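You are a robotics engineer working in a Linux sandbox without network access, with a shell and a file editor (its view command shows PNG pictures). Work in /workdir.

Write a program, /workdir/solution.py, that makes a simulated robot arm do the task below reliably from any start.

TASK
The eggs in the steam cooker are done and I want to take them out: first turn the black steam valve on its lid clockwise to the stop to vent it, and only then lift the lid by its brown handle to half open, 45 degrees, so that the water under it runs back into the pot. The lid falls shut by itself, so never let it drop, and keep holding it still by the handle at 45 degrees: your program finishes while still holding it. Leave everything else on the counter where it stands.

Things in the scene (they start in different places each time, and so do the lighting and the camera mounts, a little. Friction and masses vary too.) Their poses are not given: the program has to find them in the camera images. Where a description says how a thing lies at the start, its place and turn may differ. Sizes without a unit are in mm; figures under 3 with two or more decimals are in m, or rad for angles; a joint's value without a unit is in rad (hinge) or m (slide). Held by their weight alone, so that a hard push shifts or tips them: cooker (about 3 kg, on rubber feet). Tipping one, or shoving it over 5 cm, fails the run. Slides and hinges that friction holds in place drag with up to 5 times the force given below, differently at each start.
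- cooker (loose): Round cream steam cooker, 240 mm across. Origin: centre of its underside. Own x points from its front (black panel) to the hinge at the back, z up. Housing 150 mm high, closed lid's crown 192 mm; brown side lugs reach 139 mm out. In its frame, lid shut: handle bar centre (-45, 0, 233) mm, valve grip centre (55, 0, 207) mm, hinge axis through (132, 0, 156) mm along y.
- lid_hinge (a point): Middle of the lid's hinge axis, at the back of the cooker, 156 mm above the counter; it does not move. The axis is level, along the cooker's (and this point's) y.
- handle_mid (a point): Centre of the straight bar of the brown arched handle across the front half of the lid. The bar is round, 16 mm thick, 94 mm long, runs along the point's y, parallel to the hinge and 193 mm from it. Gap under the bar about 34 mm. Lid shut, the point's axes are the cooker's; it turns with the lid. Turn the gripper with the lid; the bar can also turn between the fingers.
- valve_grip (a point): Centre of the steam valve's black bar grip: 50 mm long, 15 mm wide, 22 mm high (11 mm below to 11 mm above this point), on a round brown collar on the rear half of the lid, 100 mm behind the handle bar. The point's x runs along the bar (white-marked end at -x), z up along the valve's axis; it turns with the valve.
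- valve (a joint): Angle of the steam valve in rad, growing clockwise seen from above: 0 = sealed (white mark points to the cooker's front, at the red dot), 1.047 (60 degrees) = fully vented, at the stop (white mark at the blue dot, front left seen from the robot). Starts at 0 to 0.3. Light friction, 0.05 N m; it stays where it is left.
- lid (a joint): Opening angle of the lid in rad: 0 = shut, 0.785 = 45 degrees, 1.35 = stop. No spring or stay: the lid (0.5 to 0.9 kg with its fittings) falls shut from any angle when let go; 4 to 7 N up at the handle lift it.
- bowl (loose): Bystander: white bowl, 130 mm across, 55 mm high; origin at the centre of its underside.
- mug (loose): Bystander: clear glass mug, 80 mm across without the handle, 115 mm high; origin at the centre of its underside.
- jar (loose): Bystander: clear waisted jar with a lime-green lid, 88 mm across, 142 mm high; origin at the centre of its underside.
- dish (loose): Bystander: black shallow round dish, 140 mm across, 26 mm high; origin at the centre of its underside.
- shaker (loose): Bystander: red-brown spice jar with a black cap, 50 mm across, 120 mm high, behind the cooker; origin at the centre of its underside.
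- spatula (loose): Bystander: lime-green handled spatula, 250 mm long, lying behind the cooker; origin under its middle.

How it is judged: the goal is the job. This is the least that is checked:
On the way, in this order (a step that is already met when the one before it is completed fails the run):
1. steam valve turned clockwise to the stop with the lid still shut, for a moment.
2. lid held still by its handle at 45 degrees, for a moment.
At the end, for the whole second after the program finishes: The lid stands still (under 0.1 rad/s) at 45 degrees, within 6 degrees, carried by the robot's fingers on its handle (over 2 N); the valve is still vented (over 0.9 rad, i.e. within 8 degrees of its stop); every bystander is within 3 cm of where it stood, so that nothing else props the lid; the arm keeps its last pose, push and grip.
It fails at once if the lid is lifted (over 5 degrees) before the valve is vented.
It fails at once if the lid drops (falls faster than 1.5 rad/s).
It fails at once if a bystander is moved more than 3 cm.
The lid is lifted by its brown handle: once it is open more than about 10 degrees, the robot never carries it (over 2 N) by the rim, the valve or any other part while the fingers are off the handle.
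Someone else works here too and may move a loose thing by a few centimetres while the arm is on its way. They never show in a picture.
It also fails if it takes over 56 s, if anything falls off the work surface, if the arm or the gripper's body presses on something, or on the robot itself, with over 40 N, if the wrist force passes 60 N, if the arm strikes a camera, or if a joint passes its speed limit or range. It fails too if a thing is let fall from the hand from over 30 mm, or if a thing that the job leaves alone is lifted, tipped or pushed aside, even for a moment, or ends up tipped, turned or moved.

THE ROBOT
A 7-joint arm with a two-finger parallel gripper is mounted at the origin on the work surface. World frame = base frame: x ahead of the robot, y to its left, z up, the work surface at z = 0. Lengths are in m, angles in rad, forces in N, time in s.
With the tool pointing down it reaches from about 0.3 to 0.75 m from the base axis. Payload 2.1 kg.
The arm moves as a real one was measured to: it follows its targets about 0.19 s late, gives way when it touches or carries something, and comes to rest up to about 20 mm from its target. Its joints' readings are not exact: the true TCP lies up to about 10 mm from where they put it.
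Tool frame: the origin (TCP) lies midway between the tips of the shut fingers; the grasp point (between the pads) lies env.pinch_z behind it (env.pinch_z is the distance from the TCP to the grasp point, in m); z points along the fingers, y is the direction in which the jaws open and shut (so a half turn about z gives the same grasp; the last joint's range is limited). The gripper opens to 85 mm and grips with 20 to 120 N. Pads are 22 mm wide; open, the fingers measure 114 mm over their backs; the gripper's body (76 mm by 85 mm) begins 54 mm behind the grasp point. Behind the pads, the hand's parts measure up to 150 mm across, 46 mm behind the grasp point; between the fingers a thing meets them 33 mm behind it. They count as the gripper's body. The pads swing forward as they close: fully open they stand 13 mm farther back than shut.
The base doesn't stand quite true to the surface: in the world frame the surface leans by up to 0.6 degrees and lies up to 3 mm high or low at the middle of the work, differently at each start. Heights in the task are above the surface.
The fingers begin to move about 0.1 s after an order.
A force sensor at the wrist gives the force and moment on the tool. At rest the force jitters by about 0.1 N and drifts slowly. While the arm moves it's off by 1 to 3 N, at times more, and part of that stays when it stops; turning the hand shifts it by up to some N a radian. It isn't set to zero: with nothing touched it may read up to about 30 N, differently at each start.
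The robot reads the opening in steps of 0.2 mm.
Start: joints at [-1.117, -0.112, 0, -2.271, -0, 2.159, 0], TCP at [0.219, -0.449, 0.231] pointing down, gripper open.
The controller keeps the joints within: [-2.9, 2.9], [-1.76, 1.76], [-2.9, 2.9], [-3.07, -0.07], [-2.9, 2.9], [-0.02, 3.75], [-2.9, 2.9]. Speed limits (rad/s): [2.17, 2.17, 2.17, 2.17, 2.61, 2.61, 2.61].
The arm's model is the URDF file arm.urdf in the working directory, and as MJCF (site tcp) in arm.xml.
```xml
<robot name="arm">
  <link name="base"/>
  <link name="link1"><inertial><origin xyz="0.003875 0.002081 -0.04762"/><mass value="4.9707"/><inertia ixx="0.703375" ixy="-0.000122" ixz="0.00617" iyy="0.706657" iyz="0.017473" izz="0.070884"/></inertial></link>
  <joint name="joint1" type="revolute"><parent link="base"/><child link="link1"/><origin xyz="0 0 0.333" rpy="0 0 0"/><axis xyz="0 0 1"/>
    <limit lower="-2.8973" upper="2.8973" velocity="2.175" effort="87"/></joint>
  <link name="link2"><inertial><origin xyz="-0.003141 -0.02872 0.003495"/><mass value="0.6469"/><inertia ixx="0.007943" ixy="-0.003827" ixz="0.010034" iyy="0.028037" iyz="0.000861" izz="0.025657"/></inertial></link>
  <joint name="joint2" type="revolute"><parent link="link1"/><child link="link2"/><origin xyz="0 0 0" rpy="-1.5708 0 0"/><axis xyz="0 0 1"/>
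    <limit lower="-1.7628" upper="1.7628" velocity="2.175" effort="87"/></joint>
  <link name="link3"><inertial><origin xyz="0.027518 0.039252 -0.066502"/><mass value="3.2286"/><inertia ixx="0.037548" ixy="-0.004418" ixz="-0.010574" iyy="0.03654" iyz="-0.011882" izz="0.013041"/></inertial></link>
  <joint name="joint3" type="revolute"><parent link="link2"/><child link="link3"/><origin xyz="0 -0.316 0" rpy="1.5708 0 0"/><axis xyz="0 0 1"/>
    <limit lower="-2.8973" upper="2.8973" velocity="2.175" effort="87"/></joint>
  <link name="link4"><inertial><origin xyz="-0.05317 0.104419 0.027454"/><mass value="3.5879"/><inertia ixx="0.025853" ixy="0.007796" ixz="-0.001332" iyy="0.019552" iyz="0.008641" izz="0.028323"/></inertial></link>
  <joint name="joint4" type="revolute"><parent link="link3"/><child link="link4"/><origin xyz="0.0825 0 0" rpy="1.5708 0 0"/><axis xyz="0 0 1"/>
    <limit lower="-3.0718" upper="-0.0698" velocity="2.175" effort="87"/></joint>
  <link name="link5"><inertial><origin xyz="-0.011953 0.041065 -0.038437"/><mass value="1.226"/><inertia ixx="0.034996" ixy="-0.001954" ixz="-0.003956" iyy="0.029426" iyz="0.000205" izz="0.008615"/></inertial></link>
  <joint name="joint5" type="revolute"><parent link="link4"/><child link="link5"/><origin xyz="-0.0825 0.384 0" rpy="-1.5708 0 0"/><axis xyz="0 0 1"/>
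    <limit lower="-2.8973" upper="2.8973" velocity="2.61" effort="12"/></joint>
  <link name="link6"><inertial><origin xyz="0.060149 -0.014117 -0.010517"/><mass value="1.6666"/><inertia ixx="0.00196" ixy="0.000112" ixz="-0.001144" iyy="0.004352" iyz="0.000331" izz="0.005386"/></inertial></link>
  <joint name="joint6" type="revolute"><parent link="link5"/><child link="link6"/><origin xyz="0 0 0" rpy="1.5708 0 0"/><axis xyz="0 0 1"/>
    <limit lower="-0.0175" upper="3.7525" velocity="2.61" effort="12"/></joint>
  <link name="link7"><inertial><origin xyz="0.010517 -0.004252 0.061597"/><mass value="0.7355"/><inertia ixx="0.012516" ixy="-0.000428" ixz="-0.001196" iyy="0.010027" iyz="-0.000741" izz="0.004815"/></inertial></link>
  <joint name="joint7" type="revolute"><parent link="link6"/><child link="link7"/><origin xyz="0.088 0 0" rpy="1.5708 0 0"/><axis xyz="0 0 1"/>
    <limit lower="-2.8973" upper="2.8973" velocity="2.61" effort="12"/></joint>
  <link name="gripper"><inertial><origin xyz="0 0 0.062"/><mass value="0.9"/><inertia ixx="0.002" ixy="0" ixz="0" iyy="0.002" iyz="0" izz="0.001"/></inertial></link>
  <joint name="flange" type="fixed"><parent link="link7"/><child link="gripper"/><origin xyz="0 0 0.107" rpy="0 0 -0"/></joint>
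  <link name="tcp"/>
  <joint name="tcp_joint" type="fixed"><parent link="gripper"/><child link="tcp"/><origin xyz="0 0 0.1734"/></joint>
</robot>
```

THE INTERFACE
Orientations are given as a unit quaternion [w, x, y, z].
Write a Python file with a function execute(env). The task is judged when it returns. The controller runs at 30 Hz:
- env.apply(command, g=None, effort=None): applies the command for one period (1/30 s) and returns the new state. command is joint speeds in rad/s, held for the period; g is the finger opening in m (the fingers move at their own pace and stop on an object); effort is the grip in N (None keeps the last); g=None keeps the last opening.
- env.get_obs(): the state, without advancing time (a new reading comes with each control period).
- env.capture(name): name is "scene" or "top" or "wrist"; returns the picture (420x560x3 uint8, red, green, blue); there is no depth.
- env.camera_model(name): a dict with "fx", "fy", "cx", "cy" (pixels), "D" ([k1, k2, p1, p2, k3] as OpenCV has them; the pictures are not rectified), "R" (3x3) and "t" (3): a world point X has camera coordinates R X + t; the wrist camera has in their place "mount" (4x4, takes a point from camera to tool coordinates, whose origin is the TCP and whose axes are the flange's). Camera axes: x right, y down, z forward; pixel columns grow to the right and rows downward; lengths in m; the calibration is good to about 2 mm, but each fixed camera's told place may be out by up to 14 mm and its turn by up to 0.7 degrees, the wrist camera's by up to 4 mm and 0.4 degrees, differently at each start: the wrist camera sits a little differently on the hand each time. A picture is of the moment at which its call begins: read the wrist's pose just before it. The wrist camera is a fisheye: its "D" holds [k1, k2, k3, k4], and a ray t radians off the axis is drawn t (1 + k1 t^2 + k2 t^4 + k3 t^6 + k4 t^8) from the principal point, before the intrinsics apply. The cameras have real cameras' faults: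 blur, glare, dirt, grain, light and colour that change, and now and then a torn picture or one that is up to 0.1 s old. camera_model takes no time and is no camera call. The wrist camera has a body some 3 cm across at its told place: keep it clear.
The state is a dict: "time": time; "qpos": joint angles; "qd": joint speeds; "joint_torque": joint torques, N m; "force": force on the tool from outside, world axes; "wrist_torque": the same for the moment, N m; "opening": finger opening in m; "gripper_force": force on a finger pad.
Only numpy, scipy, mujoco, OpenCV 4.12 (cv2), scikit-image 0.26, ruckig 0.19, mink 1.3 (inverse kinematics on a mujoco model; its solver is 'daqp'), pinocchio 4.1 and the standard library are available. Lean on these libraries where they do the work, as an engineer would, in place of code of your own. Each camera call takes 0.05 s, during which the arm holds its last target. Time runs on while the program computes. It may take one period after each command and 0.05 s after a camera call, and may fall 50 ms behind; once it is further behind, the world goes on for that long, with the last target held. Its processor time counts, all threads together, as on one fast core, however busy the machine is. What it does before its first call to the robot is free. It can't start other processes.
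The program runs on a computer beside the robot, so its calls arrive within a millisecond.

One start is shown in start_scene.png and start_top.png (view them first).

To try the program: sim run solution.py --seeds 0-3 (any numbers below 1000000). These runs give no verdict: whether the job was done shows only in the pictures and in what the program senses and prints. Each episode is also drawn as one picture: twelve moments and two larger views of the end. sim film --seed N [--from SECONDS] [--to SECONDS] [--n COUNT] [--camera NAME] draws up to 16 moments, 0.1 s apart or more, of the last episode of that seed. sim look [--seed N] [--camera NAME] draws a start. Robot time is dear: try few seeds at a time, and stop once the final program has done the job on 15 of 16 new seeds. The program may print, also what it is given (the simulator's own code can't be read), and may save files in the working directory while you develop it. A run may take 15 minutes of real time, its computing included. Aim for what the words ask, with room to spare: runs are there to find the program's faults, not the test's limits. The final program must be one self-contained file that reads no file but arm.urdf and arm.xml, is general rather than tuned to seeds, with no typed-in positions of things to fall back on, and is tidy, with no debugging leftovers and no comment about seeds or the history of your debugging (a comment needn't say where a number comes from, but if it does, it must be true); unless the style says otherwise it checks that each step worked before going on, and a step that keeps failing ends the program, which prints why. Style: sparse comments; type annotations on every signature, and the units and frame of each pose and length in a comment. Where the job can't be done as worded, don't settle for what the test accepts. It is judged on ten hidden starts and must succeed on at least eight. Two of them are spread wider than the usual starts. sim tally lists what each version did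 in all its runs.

View /workdir/start_scene.png

View /workdir/start_top.png

```bash
cd /workdir; ls -la; cat arm.xml; sim --help; nproc; python --version
```

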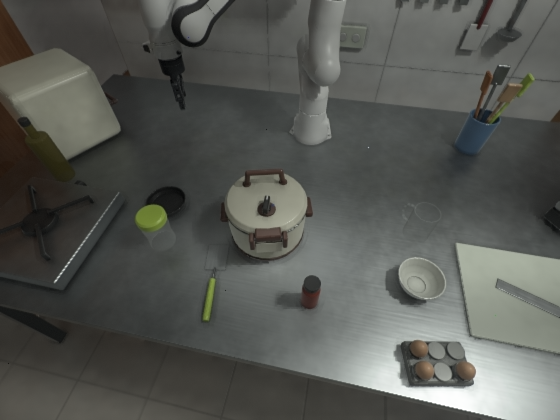

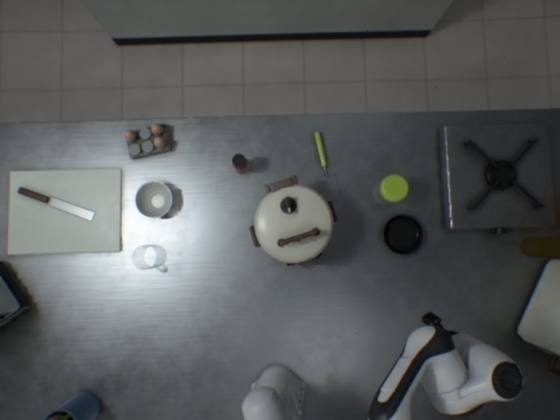

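```text
total 472
drwxr-xr-x  3 agent agent   4096 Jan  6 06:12 .
drwxr-xr-x 23 root  root    4096 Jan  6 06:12 ..
-rw-r--r--  1 agent agent   3563 Jan  1  1970 arm.urdf
-rw-r--r--  1 agent agent   2533 Jan  1  1970 arm.xml
drwxr-xr-x  2 agent agent   4096 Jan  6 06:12 pics
-rw-r--r--  1 agent agent 232361 Jan  1  1970 start_scene.png
-rw-r--r--  1 agent agent 226022 Jan  1  1970 start_top.png
<mujoco model="arm">
  <compiler angle="radian" eulerseq="XYZ"/>
  <worldbody>
    <body name="link1" pos="0 0 0.333" euler="0 0 0">
      <joint name="joint1" axis="0 0 1" range="-2.8973 2.8973" armature="0.159"/>
      <inertial pos="0.003875 0.002081 -0.04762" mass="4.9707" fullinertia="0.703375 0.706657 0.070884 -0.000122 0.00617 0.017473"/>
      <body name="link2" pos="0 0 0" euler="-1.5708 0 0">
        <joint name="joint2" axis="0 0 1" range="-1.7628 1.7628" armature="0.119"/>
        <inertial pos="-0.003141 -0.02872 0.003495" mass="0.6469" fullinertia="0.007943 0.028037 0.025657 -0.003827 0.010034 0.000861"/>
        <body name="link3" pos="0 -0.316 0" euler="1.5708 0 0">
          <joint name="joint3" axis="0 0 1" range="-2.8973 2.8973" armature="0.101"/>
          <inertial pos="0.027518 0.039252 -0.066502" mass="3.2286" fullinertia="0.037548 0.03654 0.013041 -0.004418 -0.010574 -0.011882"/>
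          <body name="link4" pos="0.0825 0 0" euler="1.5708 0 0">
            <joint name="joint4" axis="0 0 1" range="-3.0718 -0.0698" armature="0.0946"/>
            <inertial pos="-0.05317 0.104419 0.027454" mass="3.5879" fullinertia="0.025853 0.019552 0.028323 0.007796 -0.001332 0.008641"/>
            <body name="link5" pos="-0.0825 0.384 0" euler="-1.5708 0 0">
              <joint name="joint5" axis="0 0 1" range="-2.8973 2.8973" armature="0.0529"/>
              <inertial pos="-0.011953 0.041065 -0.038437" mass="1.226" fullinertia="0.034996 0.029426 0.008615 -0.001954 -0.003956 0.000205"/>
              <body name="link6" pos="0 0 0" euler="1.5708 0 0">
                <joint name="joint6" axis="0 0 1" range="-0.0175 3.7525" armature="0.0323"/>
                <inertial pos="0.060149 -0.014117 -0.010517" mass="1.6666" fullinertia="0.00196 0.004352 0.005386 0.000112 -0.001144 0.000331"/>
                <body name="link7" pos="0.088 0 0" euler="1.5708 0 0">
                  <joint name="joint7" axis="0 0 1" range="-2.8973 2.8973" armature="0.027"/>
                  <inertial pos="0.010517 -0.004252 0.061597" mass="0.7355" fullinertia="0.012516 0.010027 0.004815 -0.000428 -0.001196 -0.000741"/>
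                  <body name="gripper" pos="0 0 0.107" euler="0 0 -0">
                    <inertial pos="0 0 0.062" mass="0.9" diaginertia="0.002 0.002 0.001"/>
                    <site name="tcp" pos="0 0 0.1734"/>
                  </body>
                </body>
              </body>
            </body>
          </body>
        </body>
      </body>
    </body>
  </worldbody>
</mujoco>usage: sim [-h] {run,look,film,tally} ...

positional arguments:
  {run,look,film,tally}

options:
  -h, --help            show this help message and exit
4
Python 3.13.15
```

```bash
cd /workdir; for c in run look film tally; do sim $c --help; done; for s in 1 2 3 4; do sim look --seed $s --camera top; done; sim look --seed 1 --camera wrist; ls pics
```

```text
usage: sim run [-h] [--seeds SEEDS] [--film] program

positional arguments:
  program

options:
  -h, --help     show this help message and exit
  --seeds SEEDS
  --film
usage: sim look [-h] [--seed SEED] [--camera CAMERA]

options:
  -h, --help       show this help message and exit
  --seed SEED
  --camera CAMERA
usage: sim film [-h] [--seed SEED] [--from START] [--to STOP] [--n N]
                [--camera CAMERA]

options:
  -h, --help       show this help message and exit
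  --seed SEED
  --from START
  --to STOP
  --n N
  --camera CAMERA
usage: sim tally [-h] [program]

positional arguments:
  program

options:
  -h, --help  show this help message and exit
picture: /workdir/pics/look_1.png
picture: /workdir/pics/look_2.png
picture: /workdir/pics/look_3.png
picture: /workdir/pics/look_4.png
picture: /workdir/pics/look_5.png
look_1.png
look_2.png
look_3.png
look_4.png
look_5.png
```

```bash
cd /workdir; python -c "
import cv2,numpy as np
im=[cv2.imread(f'pics/look_{i}.png') for i in range(1,6)]
print([i.shape for i in im])
cv2.imwrite('m.png',np.vstack([np.hstack(im[:2]),np.hstack(im[2:4])]))"
```

View /workdir/m.png

View /workdir/pics/look_5.png

```text
[(420, 560, 3), (420, 560, 3), (420, 560, 3), (420, 560, 3), (420, 560, 3)]
```

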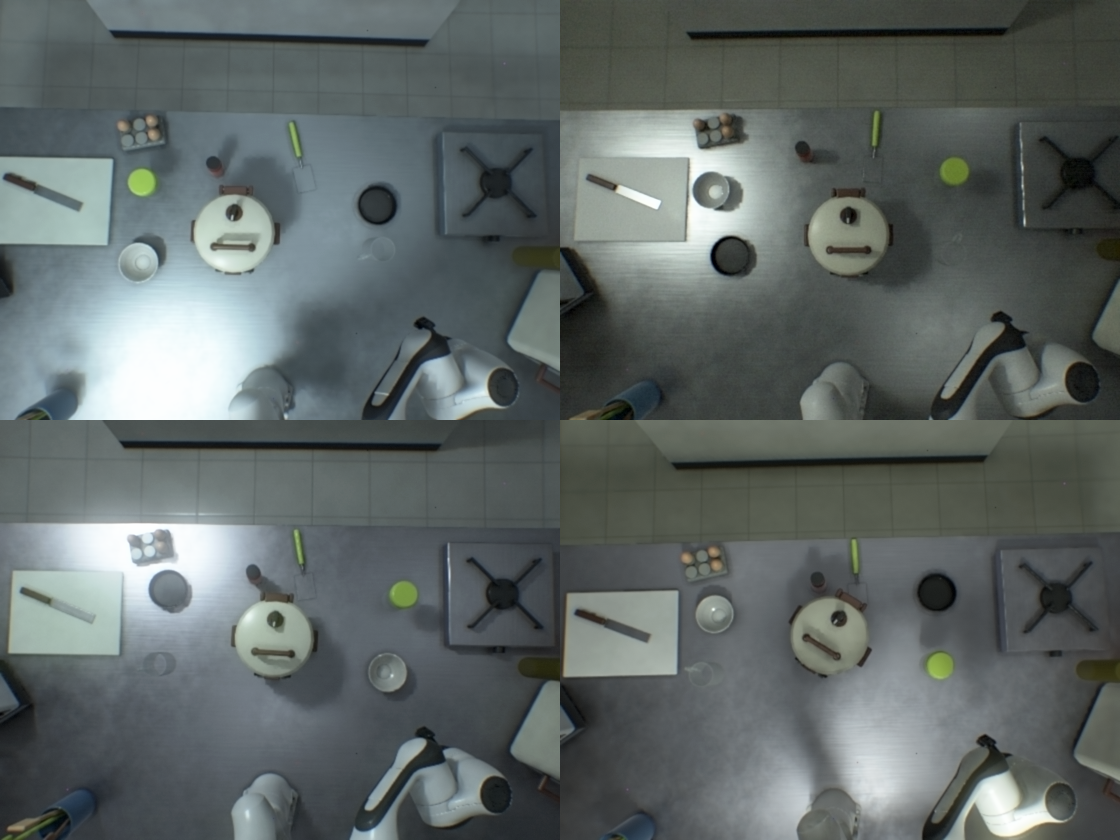

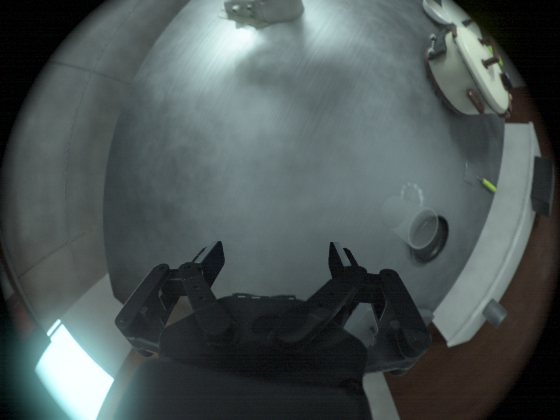

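```bash
cd /workdir; mkdir -p data; cat > probe.py <<'E'
import numpy as np, cv2, pickle
def execute(env):
    np.set_printoptions(precision=4,suppress=True)
    print(env.pinch_z, [a for a in dir(env) if not a.startswith('_')])
    for n in ('scene','top','wrist'): print(n, env.camera_model(n))
    print(env.get_obs())
    d={n:(env.camera_model(n),env.capture(n)) for n in ('scene','top','wrist')}
    pickle.dump(d,open('data/p0.pkl','wb'))
    print(env.get_obs())
E
sim run probe.py --seeds 1
```

```text
seed 1: ran (1.45 s)
  peaks (forces smoothed over 0.04 s; joint_speed as a share of its limit): {'wrist_N': 0.04, 'joint_speed': 0.0}
  printed:
    0.0187 ['IKError', 'apply', 'camera_model', 'capture', 'get_obs', 'pinch_z']
    scene {'fx': 305.5616666666667, 'fy': 305.5616666666667, 'cx': 277.63916666666665, 'cy': 214.47, 'D': array([0., 0., 0., 0., 0.]), 'R': array([[-0.2198,  0.9755, -0.0072],
           [ 0.7931,  0.1743, -0.5836],
           [-0.5681, -0.134 , -0.812 ]]), 't': array([ 0.1631, -0.3951,  1.3316])}
    top {'fx': 372.89000000000004, 'fy': 372.89000000000004, 'cx': 279.5, 'cy': 209.5, 'D': array([-0.05,  0.06,  0.  ,  0.  ,  0.  ]), 'R': array([[ 0.0148, -0.9997,  0.0206],
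           [-0.9961, -0.0165, -0.0871],
           [ 0.0874, -0.0192, -0.996 ]]), 't': array([-0.0346,  0.588 ,  1.235 ])}
    wrist {'fx': 187.1625, 'fy': 187.4775, 'cx': 292.49375000000003, 'cy': 209.80625, 'D': array([-0.0184, -0.0068,  0.0014, -0.0001]), 'mount': array([[-0.0006,  0.9612,  0.2759, -0.07  ],
           [-1.    , -0.0002, -0.0012, -0.0114],
           [-0.0011, -0.2759,  0.9612, -0.1428],
           [ 0.    ,  0.    ,  0.    ,  1.    ]])}
    {'time': 0.0, 'qpos': array([-1.117 , -0.1056,  0.    , -2.2746,  0.    ,  2.1589, -0.    ]), 'qd': array([-0.0024, -0.0003,  0.0033,  0.0019,  0.0015,  0.0017,  0.0015]), 'joint_torque': array([  0.1877, -27.381 ,   0.1166,  23.5994,   0.6007,   2.7831,
             0.0531]), 'force': array([ 0.9269, -6.313 , -2.8112]), 'wrist_torque': array([ 0.0158, -0.0102,  0.0043]), 'gripper_force': 0.0, 'opening': 0.085332}
    {'time': 0.15, 'qpos': array([-1.117 , -0.1056,  0.    , -2.2746,  0.    ,  2.1589,  0.    ]), 'qd': array([ 0.0008, -0.0005, -0.0009, -0.0009,  0.0028,  0.0015,  0.0015]), 'joint_torque': array([  0.185 , -27.4064,   0.1168,  23.5785,   0.5777,   2.775 ,
             0.0451]), 'force': array([ 0.9314, -6.2812, -2.7862]), 'wrist_torque': array([ 0.0184,  0.0115, -0.0026]), 'gripper_force': 0.0, 'opening': 0.085332}
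1 run
```

```bash
cd /workdir; python -c "
import cv2,numpy as np,pickle
im=[cv2.imread(f'pics/look_{i}.png') for i in range(1,5)]+[cv2.imread('start_top.png')]
c=[(235,232),(289,235),(274,218),(270,215),(293,222)]
o=[cv2.resize(i[y-65:y+65,x-65:x+65],None,fx=3.5,fy=3.5,interpolation=cv2.INTER_CUBIC) for i,(x,y) in zip(im,c)]
s=cv2.imread('start_scene.png');o.append(cv2.resize(s[150:280,202:332],None,fx=3.5,fy=3.5,interpolation=cv2.INTER_CUBIC))
cv2.imwrite('m.png',np.vstack([np.hstack(o[:3]),np.hstack(o[3:])]))
d=pickle.load(open('data/p0.pkl','rb'));m=d['top'][0]
C=-m['R'].T@m['t'];print(C)
for x,y in c:
  r=m['R'].T@np.array([(x-m['cx'])/m['fx'],(y-m['cy'])/m['fy'],1]);print(C+r*(0.17-C[2])/r[2])
"
```

View /workdir/m.png

```text
[ 4.78262737e-01 -1.14530660e-03  1.28198074e+00]
[0.50653097 0.10864479 0.17      ]
[ 0.50007404 -0.05200435  0.17      ]
[ 0.55006298 -0.00653175  0.17      ]
[0.55885143 0.00556452 0.17      ]
[ 0.53900714 -0.06347497  0.17      ]
```

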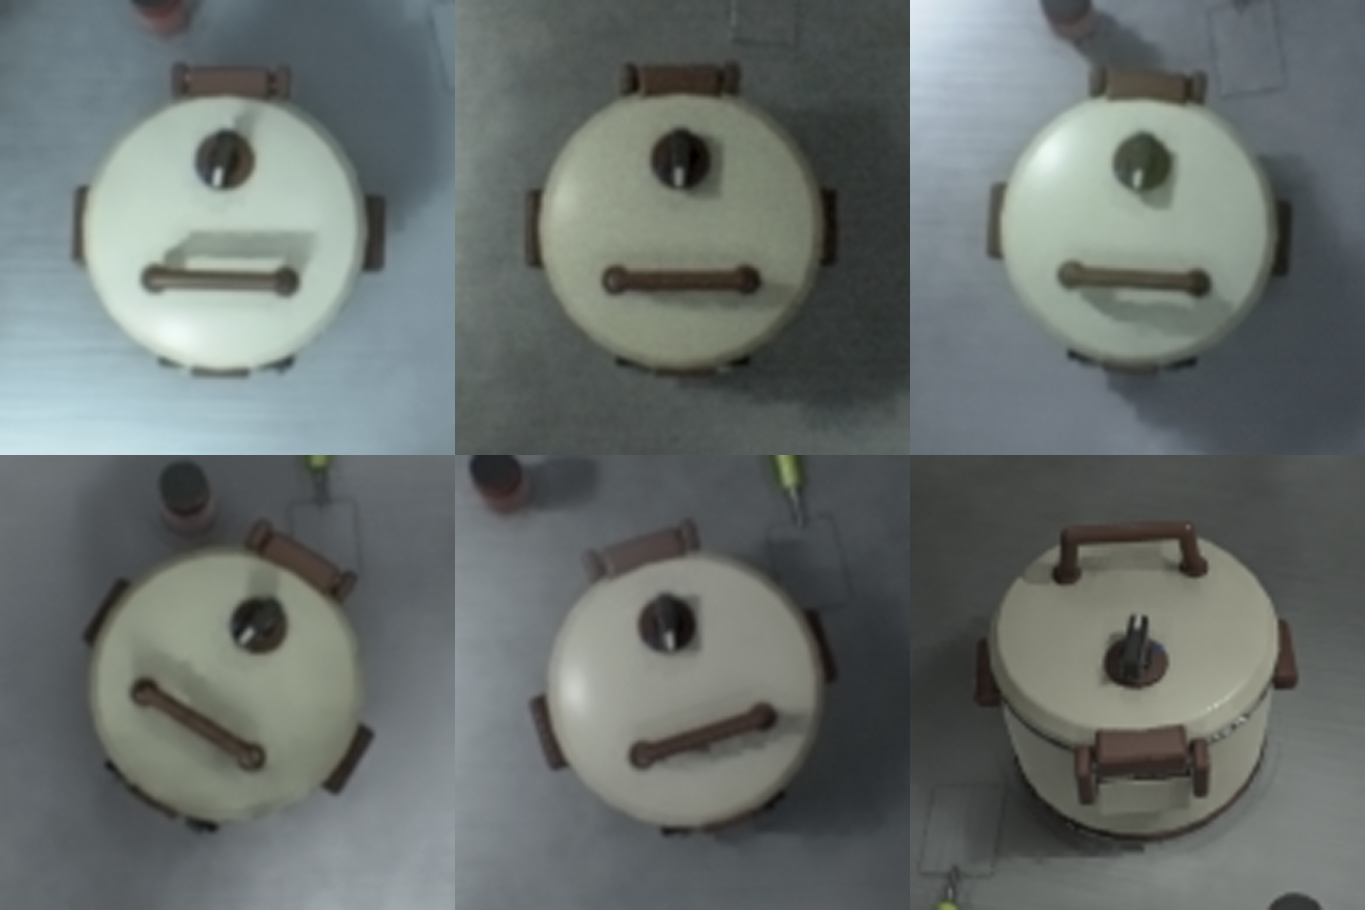

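```bash
cd /workdir; cat > explore.py <<'E'
import numpy as np, cv2, pickle, mujoco, mink, ruckig, time
from scipy.spatial.transform import Rotation as Rot
DT=1/30
def project(cam,X):
    return cv2.projectPoints(X.reshape(-1,1,3),cv2.Rodrigues(cam['R'])[0],cam['t'],np.array([[cam['fx'],0,cam['cx']],[0,cam['fy'],cam['cy']],[0,0,1]]),cam['D'])[0].reshape(-1,2)
def coarse(cam,img):
    s=0.004
    xs=np.arange(0.15,0.95,s);ys=np.arange(-0.55,0.55,s)
    G=np.stack(np.meshgrid(xs,ys,[0.2],indexing='ij'),-1).reshape(-1,3)
    uv=project(cam,G).reshape(len(xs),len(ys),2).astype(np.float32)
    g=cv2.remap(np.log(cv2.cvtColor(img,cv2.COLOR_RGB2GRAY).astype(np.float32)+10),uv,None,cv2.INTER_LINEAR)
    a=np.arange(-32,33)*s;X,Y=np.meshgrid(a,a,indexing='ij');best=(-1,)
    for yaw in np.arange(-1.3,1.3,0.06):
        x=np.cos(yaw)*X+np.sin(yaw)*Y;y=-np.sin(yaw)*X+np.cos(yaw)*Y
        T=(np.hypot(x,y)<0.116)*1.
        T[np.hypot(x-.055,y)<.026]=0;T[(abs(x+.046)<.009)&(abs(y)<.068)]=0
        T[(np.hypot(x,y)>=0.116)]=0.5
        r=cv2.matchTemplate(g,cv2.GaussianBlur(T.astype(np.float32),(0,0),0.8),cv2.TM_CCOEFF_NORMED)
        i,j=np.unravel_index(r.argmax(),r.shape)
        if r[i,j]>best[0]:best=(r[i,j],xs[i+32],ys[j+32],yaw)
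    return best
def execute(env):
    m=mujoco.MjModel.from_xml_path('arm.xml');cfg=mink.Configuration(m)
    ft=mink.FrameTask('tcp','site',1.,0.3);pt=mink.PostureTask(m,[0,0,0.01,0,0,0,0]);pt.set_target(np.zeros(7))
    def fk(q):
        cfg.update(q);return cfg.get_transform_frame_to_world('tcp','site').as_matrix()
    def ik(T,q):
        cfg.update(q);ft.set_target(mink.SE3.from_matrix(T))
        for i in range(30):
            cfg.integrate_inplace(mink.solve_ik(cfg,[ft,pt],1.,'daqp',1e-3),1.)
        return cfg.q.copy()
    o=env.get_obs();qt=o['qpos'].copy();log=[];shots=[]
    cams={n:env.camera_model(n) for n in ('top','scene','wrist')}
    top=env.capture('top');scene=env.capture('scene');w0=env.capture('wrist')
    c=coarse(cams['top'],top);print(c,env.get_obs()['time'])
    def step(q,g=None):
        nonlocal qt
        o=env.apply((q-qt)/DT,g);qt=q.copy();log.append((qt,o))
    def move(q1,g=None):
        q0=qt.copy();n=int(max(abs(q1-q0).max()/0.6,1.0)*30)
        for k in range(1,n+1):
            s=k/n;step(q0+(q1-q0)*s**3*(10-15*s+6*s*s),g)
        for k in range(24):step(qt)
    def shot():
        o=env.get_obs();shots.append(dict(q=o['qpos'],T=fk(o['qpos']),img=env.capture('wrist'),op=o['opening']))
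        print(np.round(1000*(fk(o['qpos'])-fk(qt))[:3,3],1),np.round(o['qpos']-qt,4),np.round(o['force'],1))
    C=np.eye(4);C[:3,:3]=Rot.from_euler('z',c[3]).as_matrix();C[:2,3]=c[1:3]
    def pose(p,turn=0,tilt=0):
        T=np.eye(4);T[:3,:3]=(Rot.from_euler('y',tilt)*Rot.from_euler('z',-turn)*Rot.from_euler('x',np.pi)).as_matrix();T[:3,3]=p;return C@T
    T=fk(qt);T[2,3]=0.36;move(ik(T,qt))
    for p,tu,ti,g in [((0,0,.36),0,0,None),((.055,0,.29),0,0,.05),((.055,0,.25),0,0,.04),((.055,0,.26),1.05,0,.015),((-.045,0,.30),1.57,0,0.),((-.075,0,.285),1.57,-.5,.05),((0,0.06,.30),-0.8,0,.085)]:
        move(ik(pose(p,tu,ti),qt),g);shot()
    pickle.dump(dict(cams=cams,top=top,scene=scene,w0=w0,c=c,log=log,shots=shots),open('data/e_%d.pkl'%int(c[1]*1000+c[2]*1e6%1000),'wb'))
E
python -c "
import explore,cv2,pickle,time
m=pickle.load(open('data/p0.pkl','rb'))['top'][0]
for f in ['pics/look_%d.png'%i for i in range(1,5)]+['start_top.png']:
  t=time.time();print(explore.coarse(m,cv2.imread(f)[...,::-1].copy()),time.time()-t)
" && sim run explore.py --seeds 4; ls data pics
```

```text
(np.float32(0.6985565), np.float64(0.5100000000000003), np.float64(0.11400000000000055), np.float64(-0.039999999999998925)) 0.15847253799438477
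(np.float32(0.82416224), np.float64(0.5020000000000003), np.float64(-0.0459999999999996), np.float64(0.020000000000001128)) 0.13515305519104004
(np.float32(0.6494168), np.float64(0.5500000000000004), np.float64(-0.005999999999999561), np.float64(-0.039999999999998925)) 0.13564157485961914
(np.float32(0.71659106), np.float64(0.5620000000000004), np.float64(0.006000000000000449), np.float64(-0.5199999999999994)) 0.12874913215637207
(np.float32(0.7451748), np.float64(0.5340000000000004), np.float64(-0.06199999999999961), np.float64(0.26000000000000134)) 0.13421988487243652
seed 4: ran (21.3 s, 0.07 s of it while the program computed)
  peaks (forces smoothed over 0.04 s; joint_speed as a share of its limit): {'wrist_N': 2.64, 'joint_speed': 0.53}
  printed:
    (np.float32(0.765984), np.float64(0.5780000000000004), np.float64(0.002000000000000446), np.float64(-0.5799999999999994)) 0.2167
    [-2.3  2.8 -3.8] [ 0.0005 -0.0165  0.0005 -0.0324  0.0081  0.0266 -0.0088] [-7.5 -0.6 -2.4]
    [-6.   1.9 -2.8] [-0.0161 -0.0095  0.0161 -0.0181  0.0071 -0.0015  0.0138] [-7.4 -0.8 -2.5]
    [-1.8  1.  -0.1] [-0.0159  0.0055  0.0167  0.0104  0.0018 -0.0188  0.016 ] [-7.2 -0.6 -2.5]
    [-0.7 -1.7 -6.8] [-0.0172  0.0089  0.0161 -0.0034 -0.0047  0.0045 -0.0131] [-7.8 -0.2 -2.3]
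    [ 4.3 -1.  -3.2] [-0.003   0.0187  0.0007  0.0151  0.0002 -0.0015 -0.0148] [-7.4  0.2 -2.3]
    [ 0.3  0.5 -4.7] [ 0.0006  0.0202  0.0013  0.0179  0.0227 -0.0214 -0.0202] [-7.4  0.  -2.4]
    [-2.3 -1.  -2.8] [ 0.0041 -0.0162  0.0031 -0.0318 -0.0222  0.0272  0.0251] [-7.  -0.7 -2.4]
seed 4 drawn, picture: /workdir/pics/film_2_4.png
1 run
data:
e_578.pkl
p0.pkl

pics:
film_2_4.png
look_1.png
look_2.png
look_3.png
look_4.png
look_5.png
```

```bash
cd /workdir; python -c "
import cv2,numpy as np,pickle
d=pickle.load(open('data/e_578.pkl','rb'))
o=[s['img'][...,::-1] for s in d['shots']]+[d['w0'][...,::-1],d['top'][...,::-1]]
cv2.imwrite('m.png',np.vstack([np.hstack(o[i:i+3]) for i in (0,3,6)]))
cv2.imwrite('m2.png',np.hstack([cv2.resize(o[i][40:340,140:440],None,fx=3,fy=3,interpolation=cv2.INTER_CUBIC) for i in (0,1)]))
try:
  import matplotlib;print('mpl')
except Exception as e:print(e)
"
```

View /workdir/m.png

View /workdir/m2.png

View /workdir/pics/film_2_4.png

```text
No module named 'matplotlib'
```

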